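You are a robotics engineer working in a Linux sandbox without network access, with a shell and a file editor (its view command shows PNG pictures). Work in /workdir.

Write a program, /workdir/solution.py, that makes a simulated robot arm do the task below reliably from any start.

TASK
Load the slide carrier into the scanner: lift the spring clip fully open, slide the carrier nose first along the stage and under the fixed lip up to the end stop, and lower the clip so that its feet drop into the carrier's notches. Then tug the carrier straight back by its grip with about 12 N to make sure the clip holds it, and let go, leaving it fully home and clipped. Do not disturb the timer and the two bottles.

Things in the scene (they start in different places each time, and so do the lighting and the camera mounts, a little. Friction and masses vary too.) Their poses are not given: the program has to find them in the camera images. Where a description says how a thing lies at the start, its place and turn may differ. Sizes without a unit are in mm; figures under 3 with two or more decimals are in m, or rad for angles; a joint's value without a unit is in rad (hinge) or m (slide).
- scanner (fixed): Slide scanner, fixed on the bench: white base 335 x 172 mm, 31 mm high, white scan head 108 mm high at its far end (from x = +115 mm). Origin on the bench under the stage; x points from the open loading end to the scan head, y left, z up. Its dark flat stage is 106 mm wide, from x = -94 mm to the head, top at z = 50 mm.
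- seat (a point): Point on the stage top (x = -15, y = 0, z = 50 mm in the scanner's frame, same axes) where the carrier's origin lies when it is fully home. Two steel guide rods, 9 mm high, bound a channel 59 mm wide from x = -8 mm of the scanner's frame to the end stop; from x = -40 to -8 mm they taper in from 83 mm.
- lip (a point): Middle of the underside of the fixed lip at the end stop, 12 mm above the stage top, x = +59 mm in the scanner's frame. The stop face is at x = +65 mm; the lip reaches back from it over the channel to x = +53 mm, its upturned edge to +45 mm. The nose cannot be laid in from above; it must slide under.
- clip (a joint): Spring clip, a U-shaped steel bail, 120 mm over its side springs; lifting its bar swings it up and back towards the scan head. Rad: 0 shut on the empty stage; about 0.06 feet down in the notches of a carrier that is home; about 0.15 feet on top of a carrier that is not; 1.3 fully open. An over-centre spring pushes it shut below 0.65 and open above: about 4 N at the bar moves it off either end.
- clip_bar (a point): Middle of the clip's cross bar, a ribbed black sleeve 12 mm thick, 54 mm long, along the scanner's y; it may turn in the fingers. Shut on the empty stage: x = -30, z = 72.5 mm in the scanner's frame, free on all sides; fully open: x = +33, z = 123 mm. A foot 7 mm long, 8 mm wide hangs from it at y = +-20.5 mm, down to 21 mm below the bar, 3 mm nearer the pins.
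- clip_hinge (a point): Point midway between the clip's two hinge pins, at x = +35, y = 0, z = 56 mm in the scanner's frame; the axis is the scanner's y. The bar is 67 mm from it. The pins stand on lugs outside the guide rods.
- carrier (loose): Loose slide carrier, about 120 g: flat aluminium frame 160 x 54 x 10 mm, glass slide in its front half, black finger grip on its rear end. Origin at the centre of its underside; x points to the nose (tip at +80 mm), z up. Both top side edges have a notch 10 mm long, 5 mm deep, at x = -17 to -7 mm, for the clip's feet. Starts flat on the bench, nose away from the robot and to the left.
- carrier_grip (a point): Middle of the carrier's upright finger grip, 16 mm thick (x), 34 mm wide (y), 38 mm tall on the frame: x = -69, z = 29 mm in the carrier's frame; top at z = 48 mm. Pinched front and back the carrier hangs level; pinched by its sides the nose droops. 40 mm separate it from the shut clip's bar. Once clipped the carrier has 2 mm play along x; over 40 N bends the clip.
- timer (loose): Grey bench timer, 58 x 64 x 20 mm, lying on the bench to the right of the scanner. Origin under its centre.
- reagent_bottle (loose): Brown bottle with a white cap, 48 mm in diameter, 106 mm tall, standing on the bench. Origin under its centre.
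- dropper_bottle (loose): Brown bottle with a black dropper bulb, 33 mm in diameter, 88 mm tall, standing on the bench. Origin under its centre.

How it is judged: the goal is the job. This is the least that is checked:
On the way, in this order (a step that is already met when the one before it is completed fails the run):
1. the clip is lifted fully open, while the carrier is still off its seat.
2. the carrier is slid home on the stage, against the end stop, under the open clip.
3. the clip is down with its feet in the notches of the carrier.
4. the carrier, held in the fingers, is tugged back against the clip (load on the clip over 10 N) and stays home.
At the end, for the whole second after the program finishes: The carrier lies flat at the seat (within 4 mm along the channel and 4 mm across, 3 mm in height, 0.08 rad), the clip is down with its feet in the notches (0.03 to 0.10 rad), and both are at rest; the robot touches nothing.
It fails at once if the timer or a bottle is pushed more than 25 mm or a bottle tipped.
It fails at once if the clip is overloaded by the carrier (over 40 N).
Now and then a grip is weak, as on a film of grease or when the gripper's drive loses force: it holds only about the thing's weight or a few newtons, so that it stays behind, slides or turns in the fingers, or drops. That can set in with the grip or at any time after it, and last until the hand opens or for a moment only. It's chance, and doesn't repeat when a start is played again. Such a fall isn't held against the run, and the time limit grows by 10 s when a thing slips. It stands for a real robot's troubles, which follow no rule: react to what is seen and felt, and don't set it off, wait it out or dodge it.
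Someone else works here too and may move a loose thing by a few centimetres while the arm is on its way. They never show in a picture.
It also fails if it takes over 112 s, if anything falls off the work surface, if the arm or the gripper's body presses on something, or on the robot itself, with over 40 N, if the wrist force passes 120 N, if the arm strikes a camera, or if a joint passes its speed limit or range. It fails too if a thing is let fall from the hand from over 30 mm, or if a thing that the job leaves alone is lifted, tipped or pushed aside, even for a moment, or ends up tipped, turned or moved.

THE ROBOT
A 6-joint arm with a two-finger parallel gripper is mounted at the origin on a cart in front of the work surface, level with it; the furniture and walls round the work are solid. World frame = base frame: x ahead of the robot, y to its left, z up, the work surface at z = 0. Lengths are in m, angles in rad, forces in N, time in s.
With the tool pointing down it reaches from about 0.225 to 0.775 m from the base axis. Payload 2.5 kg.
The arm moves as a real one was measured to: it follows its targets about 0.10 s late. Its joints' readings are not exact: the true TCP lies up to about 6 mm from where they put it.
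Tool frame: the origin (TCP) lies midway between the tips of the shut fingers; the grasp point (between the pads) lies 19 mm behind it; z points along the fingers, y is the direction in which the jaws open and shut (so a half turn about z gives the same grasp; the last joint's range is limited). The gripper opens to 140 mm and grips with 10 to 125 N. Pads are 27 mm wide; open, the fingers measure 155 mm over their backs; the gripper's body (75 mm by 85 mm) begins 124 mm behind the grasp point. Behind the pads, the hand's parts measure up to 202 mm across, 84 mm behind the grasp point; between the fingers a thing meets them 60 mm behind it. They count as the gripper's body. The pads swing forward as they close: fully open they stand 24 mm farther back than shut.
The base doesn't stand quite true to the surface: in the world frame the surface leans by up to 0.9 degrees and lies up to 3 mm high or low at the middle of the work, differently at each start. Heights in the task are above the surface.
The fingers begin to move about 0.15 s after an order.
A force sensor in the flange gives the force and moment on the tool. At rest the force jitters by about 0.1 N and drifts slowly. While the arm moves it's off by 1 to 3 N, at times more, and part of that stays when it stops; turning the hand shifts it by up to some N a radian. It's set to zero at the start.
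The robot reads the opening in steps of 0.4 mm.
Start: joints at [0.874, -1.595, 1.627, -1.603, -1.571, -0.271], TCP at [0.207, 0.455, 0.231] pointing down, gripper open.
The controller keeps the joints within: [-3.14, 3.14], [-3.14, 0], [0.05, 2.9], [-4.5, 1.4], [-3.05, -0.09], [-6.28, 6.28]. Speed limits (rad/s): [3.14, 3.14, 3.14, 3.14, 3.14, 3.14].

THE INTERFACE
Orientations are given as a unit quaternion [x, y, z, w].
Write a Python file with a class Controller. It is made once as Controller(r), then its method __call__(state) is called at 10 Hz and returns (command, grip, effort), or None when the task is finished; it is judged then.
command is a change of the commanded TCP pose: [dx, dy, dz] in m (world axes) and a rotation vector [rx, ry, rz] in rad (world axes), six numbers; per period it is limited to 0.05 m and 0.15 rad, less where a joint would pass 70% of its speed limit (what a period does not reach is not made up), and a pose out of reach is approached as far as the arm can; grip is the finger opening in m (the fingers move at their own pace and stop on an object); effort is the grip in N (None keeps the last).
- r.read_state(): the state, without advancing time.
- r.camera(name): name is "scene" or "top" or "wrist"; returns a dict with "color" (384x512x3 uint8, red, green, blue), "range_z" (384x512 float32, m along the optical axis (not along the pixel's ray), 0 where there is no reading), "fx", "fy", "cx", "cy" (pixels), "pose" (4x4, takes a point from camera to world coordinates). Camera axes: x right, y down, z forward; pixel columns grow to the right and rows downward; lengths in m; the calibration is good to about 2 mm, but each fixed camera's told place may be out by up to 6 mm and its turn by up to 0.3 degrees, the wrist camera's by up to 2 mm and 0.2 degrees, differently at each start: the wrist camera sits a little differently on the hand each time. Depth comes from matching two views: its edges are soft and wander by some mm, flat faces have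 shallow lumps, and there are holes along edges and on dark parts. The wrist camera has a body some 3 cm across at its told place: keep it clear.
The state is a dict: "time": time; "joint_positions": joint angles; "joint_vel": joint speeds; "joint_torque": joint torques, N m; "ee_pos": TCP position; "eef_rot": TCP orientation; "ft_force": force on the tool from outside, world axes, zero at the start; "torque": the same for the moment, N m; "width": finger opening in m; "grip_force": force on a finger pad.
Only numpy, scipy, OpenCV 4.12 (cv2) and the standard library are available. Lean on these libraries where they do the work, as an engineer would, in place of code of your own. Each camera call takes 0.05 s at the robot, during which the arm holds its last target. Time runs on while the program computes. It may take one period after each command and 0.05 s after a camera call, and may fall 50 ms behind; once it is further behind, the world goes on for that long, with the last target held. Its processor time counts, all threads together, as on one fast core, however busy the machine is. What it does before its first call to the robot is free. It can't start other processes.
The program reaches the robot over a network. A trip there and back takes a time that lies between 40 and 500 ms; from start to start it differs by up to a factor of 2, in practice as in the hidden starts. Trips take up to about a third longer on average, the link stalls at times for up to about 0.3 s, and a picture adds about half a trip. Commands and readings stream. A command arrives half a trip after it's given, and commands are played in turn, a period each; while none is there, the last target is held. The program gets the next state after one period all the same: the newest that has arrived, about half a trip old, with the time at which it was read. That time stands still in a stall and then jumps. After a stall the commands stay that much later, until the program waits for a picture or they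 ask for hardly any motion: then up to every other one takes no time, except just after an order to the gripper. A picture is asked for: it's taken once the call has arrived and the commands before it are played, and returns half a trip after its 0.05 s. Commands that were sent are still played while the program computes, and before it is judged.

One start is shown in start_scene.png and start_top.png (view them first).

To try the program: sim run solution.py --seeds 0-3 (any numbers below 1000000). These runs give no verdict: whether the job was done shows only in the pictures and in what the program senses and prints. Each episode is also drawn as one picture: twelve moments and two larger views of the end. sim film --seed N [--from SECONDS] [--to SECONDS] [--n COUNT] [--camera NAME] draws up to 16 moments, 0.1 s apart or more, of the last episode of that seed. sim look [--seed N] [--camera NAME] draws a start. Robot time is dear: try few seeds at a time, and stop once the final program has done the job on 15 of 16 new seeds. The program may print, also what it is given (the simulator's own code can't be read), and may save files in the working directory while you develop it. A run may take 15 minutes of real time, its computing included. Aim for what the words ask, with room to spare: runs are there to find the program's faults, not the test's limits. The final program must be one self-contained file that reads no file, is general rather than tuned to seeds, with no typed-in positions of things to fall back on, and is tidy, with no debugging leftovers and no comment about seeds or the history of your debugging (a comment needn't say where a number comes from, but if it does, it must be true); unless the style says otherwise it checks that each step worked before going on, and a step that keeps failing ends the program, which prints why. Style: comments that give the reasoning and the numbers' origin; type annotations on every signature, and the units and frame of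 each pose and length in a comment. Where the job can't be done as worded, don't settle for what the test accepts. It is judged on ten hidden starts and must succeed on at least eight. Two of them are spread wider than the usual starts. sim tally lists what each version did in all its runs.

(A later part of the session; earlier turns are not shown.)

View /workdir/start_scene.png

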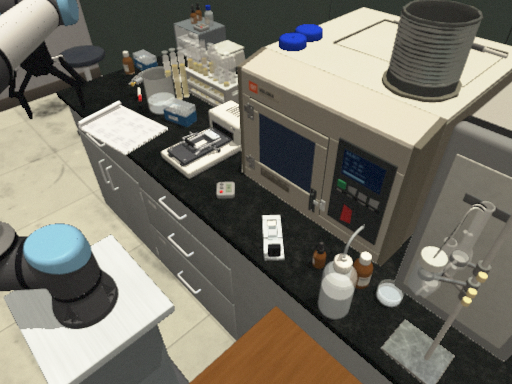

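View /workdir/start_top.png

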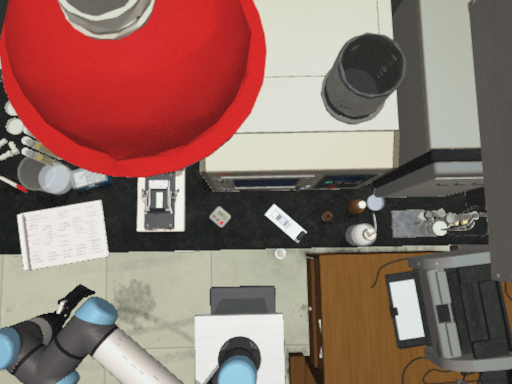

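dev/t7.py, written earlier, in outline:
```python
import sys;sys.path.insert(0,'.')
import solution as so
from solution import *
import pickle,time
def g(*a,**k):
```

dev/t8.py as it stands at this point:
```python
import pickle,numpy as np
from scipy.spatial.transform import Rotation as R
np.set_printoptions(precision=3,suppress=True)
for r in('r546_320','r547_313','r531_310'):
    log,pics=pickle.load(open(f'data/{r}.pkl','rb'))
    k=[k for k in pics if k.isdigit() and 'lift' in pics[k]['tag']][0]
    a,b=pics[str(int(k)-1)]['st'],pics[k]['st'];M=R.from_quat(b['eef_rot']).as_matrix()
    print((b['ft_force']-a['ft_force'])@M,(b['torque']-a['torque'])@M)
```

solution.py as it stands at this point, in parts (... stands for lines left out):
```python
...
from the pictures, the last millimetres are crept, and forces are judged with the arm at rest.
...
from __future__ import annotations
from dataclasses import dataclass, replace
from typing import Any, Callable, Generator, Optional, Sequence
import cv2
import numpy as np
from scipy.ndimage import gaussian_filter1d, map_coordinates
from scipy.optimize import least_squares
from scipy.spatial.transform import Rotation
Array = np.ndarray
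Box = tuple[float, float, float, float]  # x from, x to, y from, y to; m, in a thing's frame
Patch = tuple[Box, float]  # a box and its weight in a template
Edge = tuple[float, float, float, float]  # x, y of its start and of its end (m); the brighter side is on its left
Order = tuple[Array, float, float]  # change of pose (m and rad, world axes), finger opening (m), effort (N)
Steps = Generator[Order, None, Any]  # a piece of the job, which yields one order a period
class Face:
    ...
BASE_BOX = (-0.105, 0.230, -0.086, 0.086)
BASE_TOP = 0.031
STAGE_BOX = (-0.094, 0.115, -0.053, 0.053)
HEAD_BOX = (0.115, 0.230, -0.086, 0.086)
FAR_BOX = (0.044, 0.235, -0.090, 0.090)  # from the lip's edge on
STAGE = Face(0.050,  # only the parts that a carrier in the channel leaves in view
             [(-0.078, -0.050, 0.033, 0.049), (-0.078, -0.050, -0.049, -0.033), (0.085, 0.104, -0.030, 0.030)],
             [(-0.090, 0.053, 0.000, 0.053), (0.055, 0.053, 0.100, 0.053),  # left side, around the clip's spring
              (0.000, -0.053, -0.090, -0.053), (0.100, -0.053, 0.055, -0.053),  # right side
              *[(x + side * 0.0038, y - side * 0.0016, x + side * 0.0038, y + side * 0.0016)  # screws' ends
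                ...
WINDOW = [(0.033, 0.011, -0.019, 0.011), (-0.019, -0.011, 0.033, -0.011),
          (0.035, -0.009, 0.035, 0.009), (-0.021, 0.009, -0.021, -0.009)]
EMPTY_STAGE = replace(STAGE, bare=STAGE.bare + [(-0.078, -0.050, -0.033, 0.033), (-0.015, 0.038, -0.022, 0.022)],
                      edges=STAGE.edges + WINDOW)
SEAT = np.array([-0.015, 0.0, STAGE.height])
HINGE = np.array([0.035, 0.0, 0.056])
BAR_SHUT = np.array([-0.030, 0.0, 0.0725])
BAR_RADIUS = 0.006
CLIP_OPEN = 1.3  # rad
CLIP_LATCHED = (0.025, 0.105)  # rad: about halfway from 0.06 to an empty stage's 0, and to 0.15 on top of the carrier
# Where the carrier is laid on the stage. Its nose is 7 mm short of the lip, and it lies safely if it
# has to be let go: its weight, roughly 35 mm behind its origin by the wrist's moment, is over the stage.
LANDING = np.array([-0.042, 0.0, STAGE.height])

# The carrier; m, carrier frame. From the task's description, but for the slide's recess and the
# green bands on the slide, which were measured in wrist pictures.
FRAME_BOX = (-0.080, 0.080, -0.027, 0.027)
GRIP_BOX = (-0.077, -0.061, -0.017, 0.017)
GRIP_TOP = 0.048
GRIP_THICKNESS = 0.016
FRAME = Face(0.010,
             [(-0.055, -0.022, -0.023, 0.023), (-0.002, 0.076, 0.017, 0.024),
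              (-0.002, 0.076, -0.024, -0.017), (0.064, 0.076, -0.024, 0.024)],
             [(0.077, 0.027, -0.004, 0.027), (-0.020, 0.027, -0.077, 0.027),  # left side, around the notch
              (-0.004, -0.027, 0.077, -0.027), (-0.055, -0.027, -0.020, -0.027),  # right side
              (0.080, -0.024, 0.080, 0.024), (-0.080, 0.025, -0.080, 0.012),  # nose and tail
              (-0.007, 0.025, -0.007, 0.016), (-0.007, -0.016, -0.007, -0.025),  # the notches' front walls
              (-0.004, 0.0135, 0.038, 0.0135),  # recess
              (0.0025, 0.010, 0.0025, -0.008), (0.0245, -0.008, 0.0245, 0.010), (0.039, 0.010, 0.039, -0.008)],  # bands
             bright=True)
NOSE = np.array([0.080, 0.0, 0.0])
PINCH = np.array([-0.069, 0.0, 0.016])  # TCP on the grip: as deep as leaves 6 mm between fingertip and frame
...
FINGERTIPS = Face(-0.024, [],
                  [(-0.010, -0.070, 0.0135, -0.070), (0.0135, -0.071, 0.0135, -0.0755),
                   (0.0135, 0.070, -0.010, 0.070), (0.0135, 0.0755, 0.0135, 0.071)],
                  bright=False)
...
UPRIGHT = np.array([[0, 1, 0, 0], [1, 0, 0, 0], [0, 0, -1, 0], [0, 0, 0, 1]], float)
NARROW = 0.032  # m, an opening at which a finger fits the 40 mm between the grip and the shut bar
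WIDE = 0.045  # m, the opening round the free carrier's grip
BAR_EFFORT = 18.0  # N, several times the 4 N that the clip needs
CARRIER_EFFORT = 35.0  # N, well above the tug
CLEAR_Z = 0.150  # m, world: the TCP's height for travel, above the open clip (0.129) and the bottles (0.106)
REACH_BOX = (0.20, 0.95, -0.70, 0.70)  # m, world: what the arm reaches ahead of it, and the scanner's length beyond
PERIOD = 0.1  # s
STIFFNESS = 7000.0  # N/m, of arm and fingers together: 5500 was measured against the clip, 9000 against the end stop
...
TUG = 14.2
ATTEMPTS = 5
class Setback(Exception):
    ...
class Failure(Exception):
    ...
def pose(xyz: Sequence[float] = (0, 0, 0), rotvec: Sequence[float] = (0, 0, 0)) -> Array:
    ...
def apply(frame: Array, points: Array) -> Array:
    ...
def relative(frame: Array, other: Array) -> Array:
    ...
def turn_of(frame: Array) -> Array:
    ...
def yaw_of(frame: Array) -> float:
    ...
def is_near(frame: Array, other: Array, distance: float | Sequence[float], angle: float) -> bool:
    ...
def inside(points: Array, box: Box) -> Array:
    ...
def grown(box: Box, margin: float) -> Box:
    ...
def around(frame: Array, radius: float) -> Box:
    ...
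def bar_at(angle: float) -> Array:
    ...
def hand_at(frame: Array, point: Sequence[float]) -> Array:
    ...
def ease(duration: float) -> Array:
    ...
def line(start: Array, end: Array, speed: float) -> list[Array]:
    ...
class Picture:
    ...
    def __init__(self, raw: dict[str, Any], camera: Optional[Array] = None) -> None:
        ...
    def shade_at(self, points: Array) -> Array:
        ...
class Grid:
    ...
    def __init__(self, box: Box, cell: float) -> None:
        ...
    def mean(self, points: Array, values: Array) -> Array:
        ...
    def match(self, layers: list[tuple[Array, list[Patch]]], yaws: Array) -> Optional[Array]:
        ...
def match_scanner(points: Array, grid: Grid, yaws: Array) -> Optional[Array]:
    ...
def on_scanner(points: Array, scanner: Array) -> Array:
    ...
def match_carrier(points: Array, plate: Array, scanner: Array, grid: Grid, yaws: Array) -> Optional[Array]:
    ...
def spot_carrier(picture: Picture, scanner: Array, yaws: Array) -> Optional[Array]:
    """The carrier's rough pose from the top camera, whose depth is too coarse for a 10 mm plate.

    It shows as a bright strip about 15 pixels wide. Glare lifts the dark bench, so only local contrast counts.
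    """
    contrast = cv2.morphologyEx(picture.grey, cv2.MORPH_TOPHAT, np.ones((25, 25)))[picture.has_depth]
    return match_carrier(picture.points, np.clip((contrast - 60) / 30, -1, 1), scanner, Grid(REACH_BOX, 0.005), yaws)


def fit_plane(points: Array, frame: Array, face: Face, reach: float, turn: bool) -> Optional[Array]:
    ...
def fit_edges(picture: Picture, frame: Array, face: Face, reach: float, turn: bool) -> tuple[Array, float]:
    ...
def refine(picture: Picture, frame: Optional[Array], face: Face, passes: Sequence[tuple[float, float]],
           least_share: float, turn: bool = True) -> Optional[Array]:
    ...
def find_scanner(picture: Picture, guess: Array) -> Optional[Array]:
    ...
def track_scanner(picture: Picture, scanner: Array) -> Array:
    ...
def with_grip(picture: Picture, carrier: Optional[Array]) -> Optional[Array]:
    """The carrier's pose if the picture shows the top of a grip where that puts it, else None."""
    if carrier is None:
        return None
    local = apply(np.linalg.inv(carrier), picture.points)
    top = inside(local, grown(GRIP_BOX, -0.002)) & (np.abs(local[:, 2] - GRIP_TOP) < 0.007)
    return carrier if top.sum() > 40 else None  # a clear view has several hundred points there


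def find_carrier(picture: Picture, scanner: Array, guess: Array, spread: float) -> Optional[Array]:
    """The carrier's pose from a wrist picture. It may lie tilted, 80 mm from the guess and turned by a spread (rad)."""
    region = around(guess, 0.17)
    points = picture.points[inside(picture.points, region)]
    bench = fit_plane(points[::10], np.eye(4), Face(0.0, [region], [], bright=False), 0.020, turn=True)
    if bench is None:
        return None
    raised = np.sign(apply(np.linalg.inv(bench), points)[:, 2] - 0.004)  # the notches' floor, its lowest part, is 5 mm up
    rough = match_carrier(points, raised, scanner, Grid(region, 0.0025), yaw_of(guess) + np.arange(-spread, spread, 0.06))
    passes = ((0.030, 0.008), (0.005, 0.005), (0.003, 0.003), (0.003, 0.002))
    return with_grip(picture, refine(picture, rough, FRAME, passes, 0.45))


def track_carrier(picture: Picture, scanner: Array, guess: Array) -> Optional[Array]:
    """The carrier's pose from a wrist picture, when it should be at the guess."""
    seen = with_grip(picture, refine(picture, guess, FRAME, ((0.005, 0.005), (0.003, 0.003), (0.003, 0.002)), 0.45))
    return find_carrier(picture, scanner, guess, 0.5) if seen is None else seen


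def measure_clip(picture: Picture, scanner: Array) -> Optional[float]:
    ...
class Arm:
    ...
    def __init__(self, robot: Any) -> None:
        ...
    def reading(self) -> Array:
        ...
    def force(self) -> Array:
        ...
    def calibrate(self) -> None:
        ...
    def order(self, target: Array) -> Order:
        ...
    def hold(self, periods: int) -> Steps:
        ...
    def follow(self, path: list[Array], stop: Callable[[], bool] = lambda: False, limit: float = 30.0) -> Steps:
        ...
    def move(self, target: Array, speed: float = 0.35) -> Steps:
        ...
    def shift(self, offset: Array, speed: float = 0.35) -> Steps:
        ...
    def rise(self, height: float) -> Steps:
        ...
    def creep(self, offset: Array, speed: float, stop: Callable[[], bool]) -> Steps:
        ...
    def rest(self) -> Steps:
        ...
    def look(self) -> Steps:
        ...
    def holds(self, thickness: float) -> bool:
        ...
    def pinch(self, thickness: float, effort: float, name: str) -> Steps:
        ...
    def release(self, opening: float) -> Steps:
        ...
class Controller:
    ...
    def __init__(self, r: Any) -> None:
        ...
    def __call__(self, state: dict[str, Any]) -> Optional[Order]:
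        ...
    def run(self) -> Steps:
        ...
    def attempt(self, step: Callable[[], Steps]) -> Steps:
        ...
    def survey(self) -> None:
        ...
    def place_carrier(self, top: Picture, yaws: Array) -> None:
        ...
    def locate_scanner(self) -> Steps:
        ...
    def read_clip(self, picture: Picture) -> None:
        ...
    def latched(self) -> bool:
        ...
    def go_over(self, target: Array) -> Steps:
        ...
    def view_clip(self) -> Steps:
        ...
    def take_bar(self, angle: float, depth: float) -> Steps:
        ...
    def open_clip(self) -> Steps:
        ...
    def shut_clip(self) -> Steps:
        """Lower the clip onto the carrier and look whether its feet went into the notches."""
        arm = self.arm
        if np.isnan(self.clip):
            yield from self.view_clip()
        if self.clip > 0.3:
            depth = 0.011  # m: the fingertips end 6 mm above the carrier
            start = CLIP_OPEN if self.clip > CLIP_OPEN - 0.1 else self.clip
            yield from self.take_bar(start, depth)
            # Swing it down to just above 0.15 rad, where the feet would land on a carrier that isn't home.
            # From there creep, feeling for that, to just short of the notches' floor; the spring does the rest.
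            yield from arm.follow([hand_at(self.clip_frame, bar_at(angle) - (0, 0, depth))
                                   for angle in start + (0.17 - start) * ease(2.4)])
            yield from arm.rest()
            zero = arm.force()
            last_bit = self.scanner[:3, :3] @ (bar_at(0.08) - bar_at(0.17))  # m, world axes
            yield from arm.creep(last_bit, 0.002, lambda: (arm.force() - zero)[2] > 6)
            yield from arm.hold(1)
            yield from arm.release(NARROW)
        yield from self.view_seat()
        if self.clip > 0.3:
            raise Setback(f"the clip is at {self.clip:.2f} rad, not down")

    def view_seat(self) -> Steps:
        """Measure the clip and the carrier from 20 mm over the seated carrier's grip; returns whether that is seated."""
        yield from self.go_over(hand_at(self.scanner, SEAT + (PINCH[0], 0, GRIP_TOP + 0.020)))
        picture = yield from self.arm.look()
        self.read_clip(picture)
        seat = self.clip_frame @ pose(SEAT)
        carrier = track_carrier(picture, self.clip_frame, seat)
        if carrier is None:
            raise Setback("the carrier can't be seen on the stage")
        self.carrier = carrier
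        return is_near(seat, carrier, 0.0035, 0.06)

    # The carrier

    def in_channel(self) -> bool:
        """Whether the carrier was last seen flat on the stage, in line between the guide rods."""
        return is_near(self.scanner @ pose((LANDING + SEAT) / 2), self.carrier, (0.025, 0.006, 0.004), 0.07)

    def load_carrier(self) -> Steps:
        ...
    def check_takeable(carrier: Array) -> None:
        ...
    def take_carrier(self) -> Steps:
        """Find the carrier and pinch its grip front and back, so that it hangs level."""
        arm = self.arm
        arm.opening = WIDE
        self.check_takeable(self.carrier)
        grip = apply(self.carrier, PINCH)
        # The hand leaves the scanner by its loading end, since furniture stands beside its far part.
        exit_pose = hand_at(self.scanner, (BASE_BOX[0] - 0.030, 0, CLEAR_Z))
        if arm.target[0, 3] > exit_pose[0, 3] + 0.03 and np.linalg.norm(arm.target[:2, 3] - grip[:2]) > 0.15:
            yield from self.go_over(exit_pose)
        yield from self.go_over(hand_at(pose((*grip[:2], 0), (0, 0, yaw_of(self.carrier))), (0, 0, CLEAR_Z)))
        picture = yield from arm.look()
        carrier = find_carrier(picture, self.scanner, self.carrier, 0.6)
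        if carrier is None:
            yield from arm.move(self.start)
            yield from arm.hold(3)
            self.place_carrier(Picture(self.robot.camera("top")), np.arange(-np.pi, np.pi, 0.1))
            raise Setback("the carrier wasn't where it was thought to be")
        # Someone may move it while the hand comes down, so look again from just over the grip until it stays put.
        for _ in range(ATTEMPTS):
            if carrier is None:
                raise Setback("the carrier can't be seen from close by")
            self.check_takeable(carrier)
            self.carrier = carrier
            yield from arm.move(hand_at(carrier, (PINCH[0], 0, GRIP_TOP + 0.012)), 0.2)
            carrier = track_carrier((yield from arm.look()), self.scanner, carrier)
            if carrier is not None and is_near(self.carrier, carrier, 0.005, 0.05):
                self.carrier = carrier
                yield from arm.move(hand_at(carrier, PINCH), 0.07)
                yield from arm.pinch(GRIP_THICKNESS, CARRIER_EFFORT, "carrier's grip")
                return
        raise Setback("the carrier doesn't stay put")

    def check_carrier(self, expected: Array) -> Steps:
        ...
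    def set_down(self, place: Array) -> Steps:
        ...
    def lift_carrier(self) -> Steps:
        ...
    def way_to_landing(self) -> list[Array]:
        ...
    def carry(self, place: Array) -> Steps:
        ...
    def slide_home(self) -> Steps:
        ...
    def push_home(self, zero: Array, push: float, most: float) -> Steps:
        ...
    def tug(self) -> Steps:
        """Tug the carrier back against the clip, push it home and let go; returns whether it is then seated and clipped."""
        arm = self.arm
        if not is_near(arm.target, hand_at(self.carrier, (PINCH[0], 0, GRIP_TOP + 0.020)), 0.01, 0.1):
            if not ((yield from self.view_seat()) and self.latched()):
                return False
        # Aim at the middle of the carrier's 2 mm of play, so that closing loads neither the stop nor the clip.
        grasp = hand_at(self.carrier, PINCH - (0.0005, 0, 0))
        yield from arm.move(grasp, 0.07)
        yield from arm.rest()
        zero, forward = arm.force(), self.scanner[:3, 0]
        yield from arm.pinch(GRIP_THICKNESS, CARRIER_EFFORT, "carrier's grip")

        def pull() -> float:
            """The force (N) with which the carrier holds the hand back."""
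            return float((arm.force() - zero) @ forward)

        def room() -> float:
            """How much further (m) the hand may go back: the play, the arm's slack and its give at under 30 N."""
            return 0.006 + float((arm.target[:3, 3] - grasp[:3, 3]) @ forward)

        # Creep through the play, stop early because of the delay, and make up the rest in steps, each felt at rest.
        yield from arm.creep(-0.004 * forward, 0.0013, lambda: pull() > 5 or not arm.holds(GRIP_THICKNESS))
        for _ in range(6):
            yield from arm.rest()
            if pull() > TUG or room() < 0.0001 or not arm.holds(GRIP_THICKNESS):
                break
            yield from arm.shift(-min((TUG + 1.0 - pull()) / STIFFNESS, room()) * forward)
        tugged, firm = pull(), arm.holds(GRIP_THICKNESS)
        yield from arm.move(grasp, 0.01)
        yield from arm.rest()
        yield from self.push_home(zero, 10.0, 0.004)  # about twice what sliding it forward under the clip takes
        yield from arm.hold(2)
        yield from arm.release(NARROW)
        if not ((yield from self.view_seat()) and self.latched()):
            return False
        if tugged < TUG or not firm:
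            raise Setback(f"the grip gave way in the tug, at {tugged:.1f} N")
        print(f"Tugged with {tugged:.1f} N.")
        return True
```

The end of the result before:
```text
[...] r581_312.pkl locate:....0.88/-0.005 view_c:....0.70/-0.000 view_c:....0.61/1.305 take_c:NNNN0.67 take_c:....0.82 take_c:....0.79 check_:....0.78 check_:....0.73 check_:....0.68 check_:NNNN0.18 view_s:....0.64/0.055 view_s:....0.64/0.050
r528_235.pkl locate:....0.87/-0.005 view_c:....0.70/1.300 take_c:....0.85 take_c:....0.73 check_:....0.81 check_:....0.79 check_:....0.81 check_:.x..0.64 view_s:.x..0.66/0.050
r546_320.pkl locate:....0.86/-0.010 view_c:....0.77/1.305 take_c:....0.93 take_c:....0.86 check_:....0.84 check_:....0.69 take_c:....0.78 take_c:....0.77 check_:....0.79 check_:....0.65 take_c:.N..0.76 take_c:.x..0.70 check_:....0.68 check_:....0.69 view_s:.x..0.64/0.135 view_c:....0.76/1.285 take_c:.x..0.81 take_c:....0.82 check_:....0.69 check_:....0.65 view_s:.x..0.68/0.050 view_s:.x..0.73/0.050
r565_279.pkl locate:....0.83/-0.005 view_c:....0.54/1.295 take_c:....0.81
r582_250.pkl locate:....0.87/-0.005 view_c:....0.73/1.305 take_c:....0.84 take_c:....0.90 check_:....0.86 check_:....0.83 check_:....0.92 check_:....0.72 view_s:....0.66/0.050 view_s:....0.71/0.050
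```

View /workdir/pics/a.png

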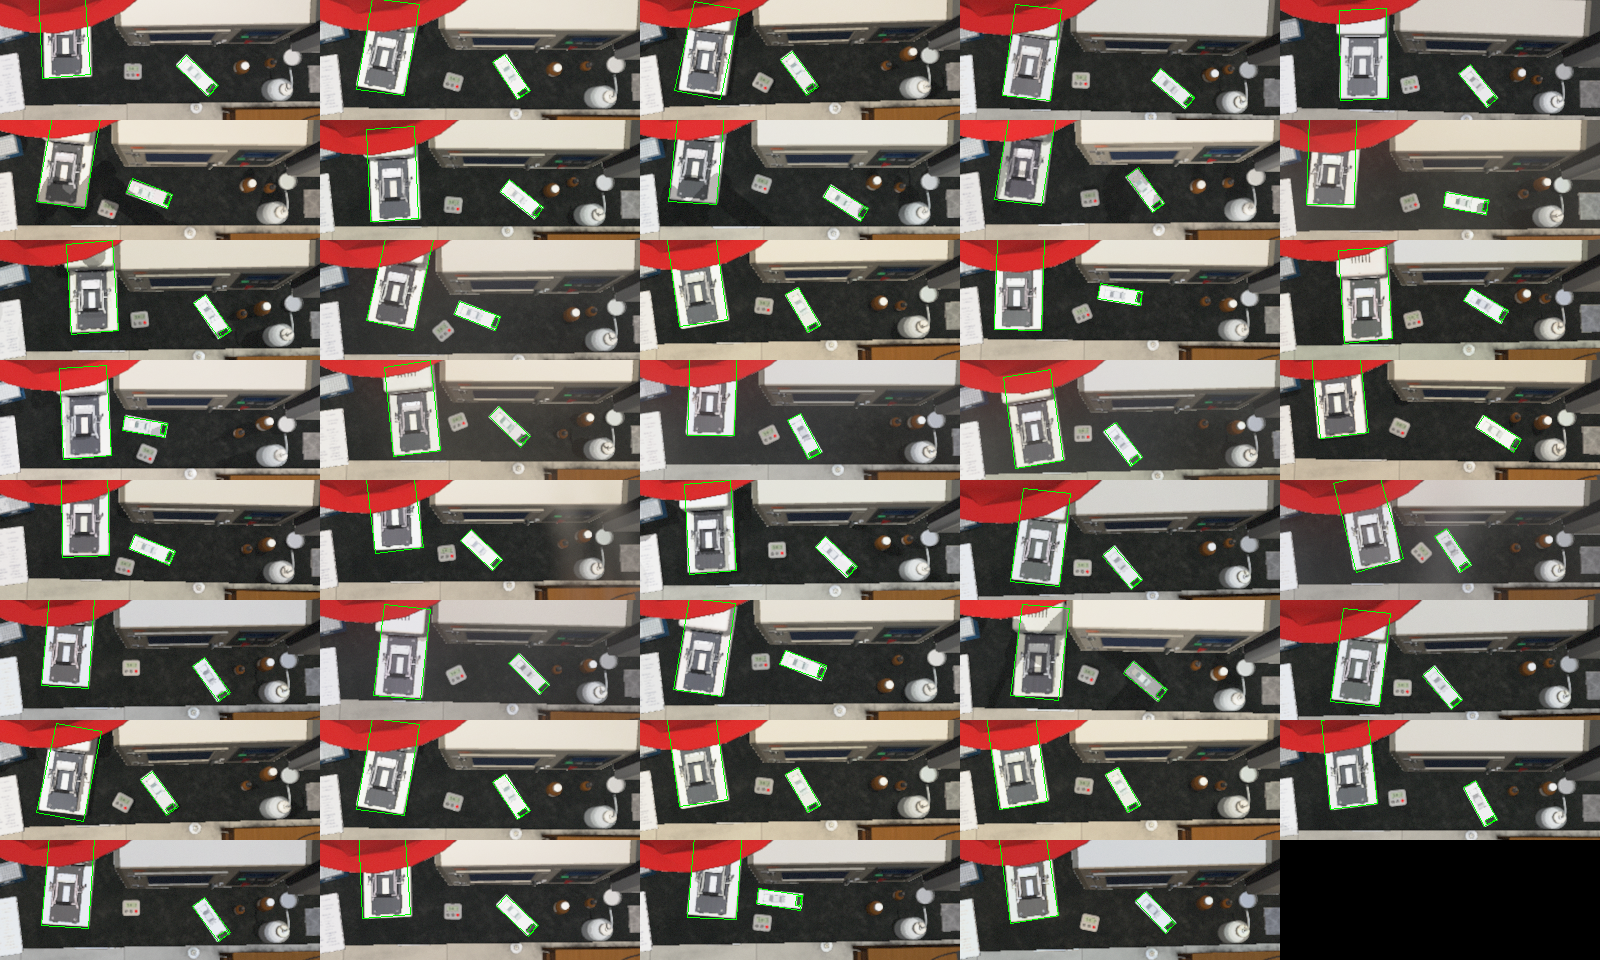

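```bash
cd /workdir; python3 - <<'E'
s=open('solution.py').read()
def rep(a,b):
    global s
    assert s.count(a)==1,a
    s=s.replace(a,b)
rep("(contrast - 60) / 30","(contrast - 42) / 18")
rep('''    top = inside(local, grown(GRIP_BOX, -0.002)) & (np.abs(local[:, 2] - GRIP_TOP) < 0.007)
    return carrier if top.sum() > 40 else None  # a clear view has several hundred points there
''','''    heights = local[inside(local, grown(GRIP_BOX, -0.002)), 2]
    on_top, on_frame = np.sum(np.abs(heights - GRIP_TOP) < 0.007), np.sum(heights < FRAME.height + 0.005)
    return carrier if on_top > max(40, 3 * on_frame) else None  # a clear view has several hundred points on top
''')
a=s.index("    def view_seat");b=s.index("    # The carrier\n")
s=s[:a]+'''    def view_seat(self) -> Steps:
        """Measure the clip and the carrier from 20 mm over the seated carrier's grip."""
        yield from self.go_over(hand_at(self.scanner, SEAT + (PINCH[0], 0, GRIP_TOP + 0.020)))
        picture = yield from self.arm.look()
        self.read_clip(picture)
        seat = self.clip_frame @ pose(SEAT)
        carrier = track_carrier(picture, self.clip_frame, seat)
        # Feet in the notches hold the carrier at its seat, which is the surer sign when glare hides its edges.
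        if self.latched() and (carrier is None or not is_near(seat, carrier, (0.002, 0.003, 0.002), 0.05)):
            carrier = seat
        if carrier is not None:
            self.carrier = carrier

'''+s[b:]
rep('''            if not ((yield from self.view_seat()) and self.latched()):
                return False
        # Aim''','''            yield from self.view_seat()
        if not self.latched():
            return False
        # Aim''')
rep('''        yield from arm.hold(2)
        yield from arm.release(NARROW)
        if not ((yield from self.view_seat()) and self.latched()):
            return False
        if tugged < TUG or not firm:
            raise Setback(f"the grip gave way in the tug, at {tugged:.1f} N")
''','''        yield from arm.rest()
        pushed = -pull()
        yield from arm.release(NARROW)
        yield from self.view_seat()
        if not self.latched():
            return False
        if tugged < TUG or pushed < 8.0 or not firm:
            raise Setback(f"the grip gave way, after a tug of {tugged:.1f} N and a push home of {pushed:.1f} N")
''')
rep("returns whether it is then seated and clipped","returns whether it is then still clipped")
rep("carrier = find_carrier(picture, self.scanner, self.carrier, 0.6)","carrier = track_carrier(picture, self.scanner, self.carrier)")
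rep('''def find_carrier(picture: Picture, scanner: Array, guess: Array, spread: float) -> Optional[Array]:
    """The carrier's pose from a wrist picture. It may lie tilted, 80 mm from the guess and turned by a spread (rad)."""''','''def find_carrier(picture: Picture, scanner: Array, guess: Array) -> Optional[Array]:
    """The carrier's pose from a wrist picture. It may lie tilted, 80 mm from the guess and turned by 0.6 rad."""''')
rep("np.arange(-spread, spread, 0.06)","np.linspace(-0.6, 0.6, 21)")
rep("guess, 0.5) if seen","guess) if seen")
rep("when it should be at the guess.","looked for at the guess first and then round about.")
open('solution.py','w').write(s)
E
cat > dev/t12.py <<'E'
from t7 import *
for r in('r582_250','r524_326','r565_279','r593_281'):
    log,pics=pickle.load(open(f'data/{r}.pkl','rb'));P=np.vstack([Picture(c).points for k,c in pics.items() if k.isdigit() and 'take_carrier.look' in c['tag']])
    P=P[(P[:,0]>.56)&(P[:,2]>.025)];print(r)
    for z in np.arange(.03,.3,.04):
        print('%.2f'%z,' '.join('%4.0f'%(np.percentile(q[:,0],3)*1000) if len(q)>20 else '   -' for y in np.arange(.1,-.3,-.025) for q in [P[(abs(P[:,1]-y)<.0125)&(abs(P[:,2]-z-.02)<.02)]]))
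E
python3 dev/t12.py
cat > dev/grab2.py <<'E'
class Controller(Controller):
    def run(s):
        s.survey();g=apply(s.carrier,PINCH);print('S %.3f %.3f %.2f grip %.3f %.3f yaw %.2f'%(*s.scanner[:2,3],yaw_of(s.scanner),g[0],g[1],yaw_of(s.carrier)))
        yield from ()
E
cat solution.py dev/grab2.py > dev/runi.py; sim run dev/runi.py --seeds 208-212 | grep -v peaks; sim run dev/runi.py --seeds 216-219 | grep -v peaks
```

```text
r582_250
0.03  591  590  587  567  585  561  588  588  576    -    -    -  576  581  595  595
0.07  591  589  582  577  580  575  584  588  583  570  591    -  575  580  593  593
0.11  591  590  585  567  566  565  570  574  585  562    -    -    -  580  593  595
0.15  591  590  589  569  563  587  579  594  582    -  585    -    -    -    -    -
0.19    -  590  589  570  578  583  569  584  571  561  581    -    -    -    -    -
0.23    -  591  590  562  561    -    -    -    -    -    -    -    -    -    -    -
0.27    -    -    -    -    -    -    -    -    -    -    -    -    -    -    -    -
r524_326
0.03  590  590  586  587  588  585  574    -  578  590  592  591  590    -    -    -
0.07  591  590  584  585  587  582    -  591  566  589  592  592  589    -    -  588
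0.11    -  591  589  588  589  575    -  584    -  585  596  591  583    -    -    -
0.15    -    -  590  588  590  575    -  580  588  565    -    -    -    -    -    -
0.19    -    -    -  590  590  570    -  564    -    -    -    -    -    -    -    -
0.23    -    -    -    -    -    -    -    -    -    -    -    -    -    -    -    -
0.27    -    -    -    -    -    -    -    -    -    -    -    -    -    -    -    -
r565_279
0.03    -    -    -    -    -  589  589  589  588  589  591  591  580  583  590    -
0.07    -    -    -    -    -    -  588  589  589  589  591  592  580  582  592    -
0.11    -    -    -    -    -    -    -    -  595  595  595  596  582  589  593    -
0.15    -    -    -    -    -    -    -    -    -    -  596  596  592  592    -    -
0.19    -    -    -    -    -    -    -    -    -    -    -    -  592    -    -    -
0.23    -    -    -    -    -    -    -    -    -    -    -    -    -    -    -    -
0.27    -    -    -    -    -    -    -    -    -    -    -    -    -    -    -    -
r593_281
0.03    -    -    -    -  588  586  587  588  588  588  590  589  586  578  584  589
0.07    -    -    -    -    -  586  586  587  588  588  590  586  580    -  576  591
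0.11    -    -    -    -    -    -    -  593  594  594  595  592  580    -  570  592
0.15    -    -    -    -    -    -    -    -  594  594  595  595  581    -    -    -
0.19    -    -    -    -    -    -    -    -    -    -  595  596  570    -    -    -
0.23    -    -    -    -    -    -    -    -    -    -    -    -    -    -    -    -
0.27    -    -    -    -    -    -    -    -    -    -    -    -    -    -    -    -
seed 208: ran (2.94 s, 0.36 s of it while the program computed)
  printed:
    S 0.532 0.336 0.00 grip 0.541 -0.100 yaw 1.40
seed 209: ran (3.73 s, 1.12 s of it while the program computed)
  printed:
    S 0.580 0.280 -0.21 grip 0.492 -0.082 yaw 1.20
seed 210: ran (3.6 s, 0.92 s of it while the program computed)
  printed:
    S 0.500 0.200 0.07 grip 0.480 -0.291 yaw 1.00
seed 211: ran (3.38 s, 0.82 s of it while the program computed)
  printed:
    S 0.524 0.224 0.07 grip 0.521 -0.055 yaw 1.40
seed 212: ran (2.72 s, 0.39 s of it while the program computed)
  printed:
    S 0.516 0.224 0.14 grip 0.464 -0.177 yaw 0.80
5 run
seed 216: ran (2.78 s, 0.58 s of it while the program computed)
  printed:
    S 0.572 0.264 0.07 grip 0.472 -0.047 yaw 1.20
seed 217: ran (2.94 s, 0.63 s of it while the program computed)
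  printed:
    S 0.612 0.264 0.14 grip 0.449 -0.097 yaw 0.80
seed 218: ran (2.79 s, 0.65 s of it while the program computed)
  printed:
    S 0.532 0.288 0.07 grip 0.425 -0.212 yaw 0.70
seed 219: ran (3.02 s, 0.66 s of it while the program computed)
  printed:
    S 0.548 0.200 0.21 grip 0.446 -0.131 yaw 0.60
4 run
```

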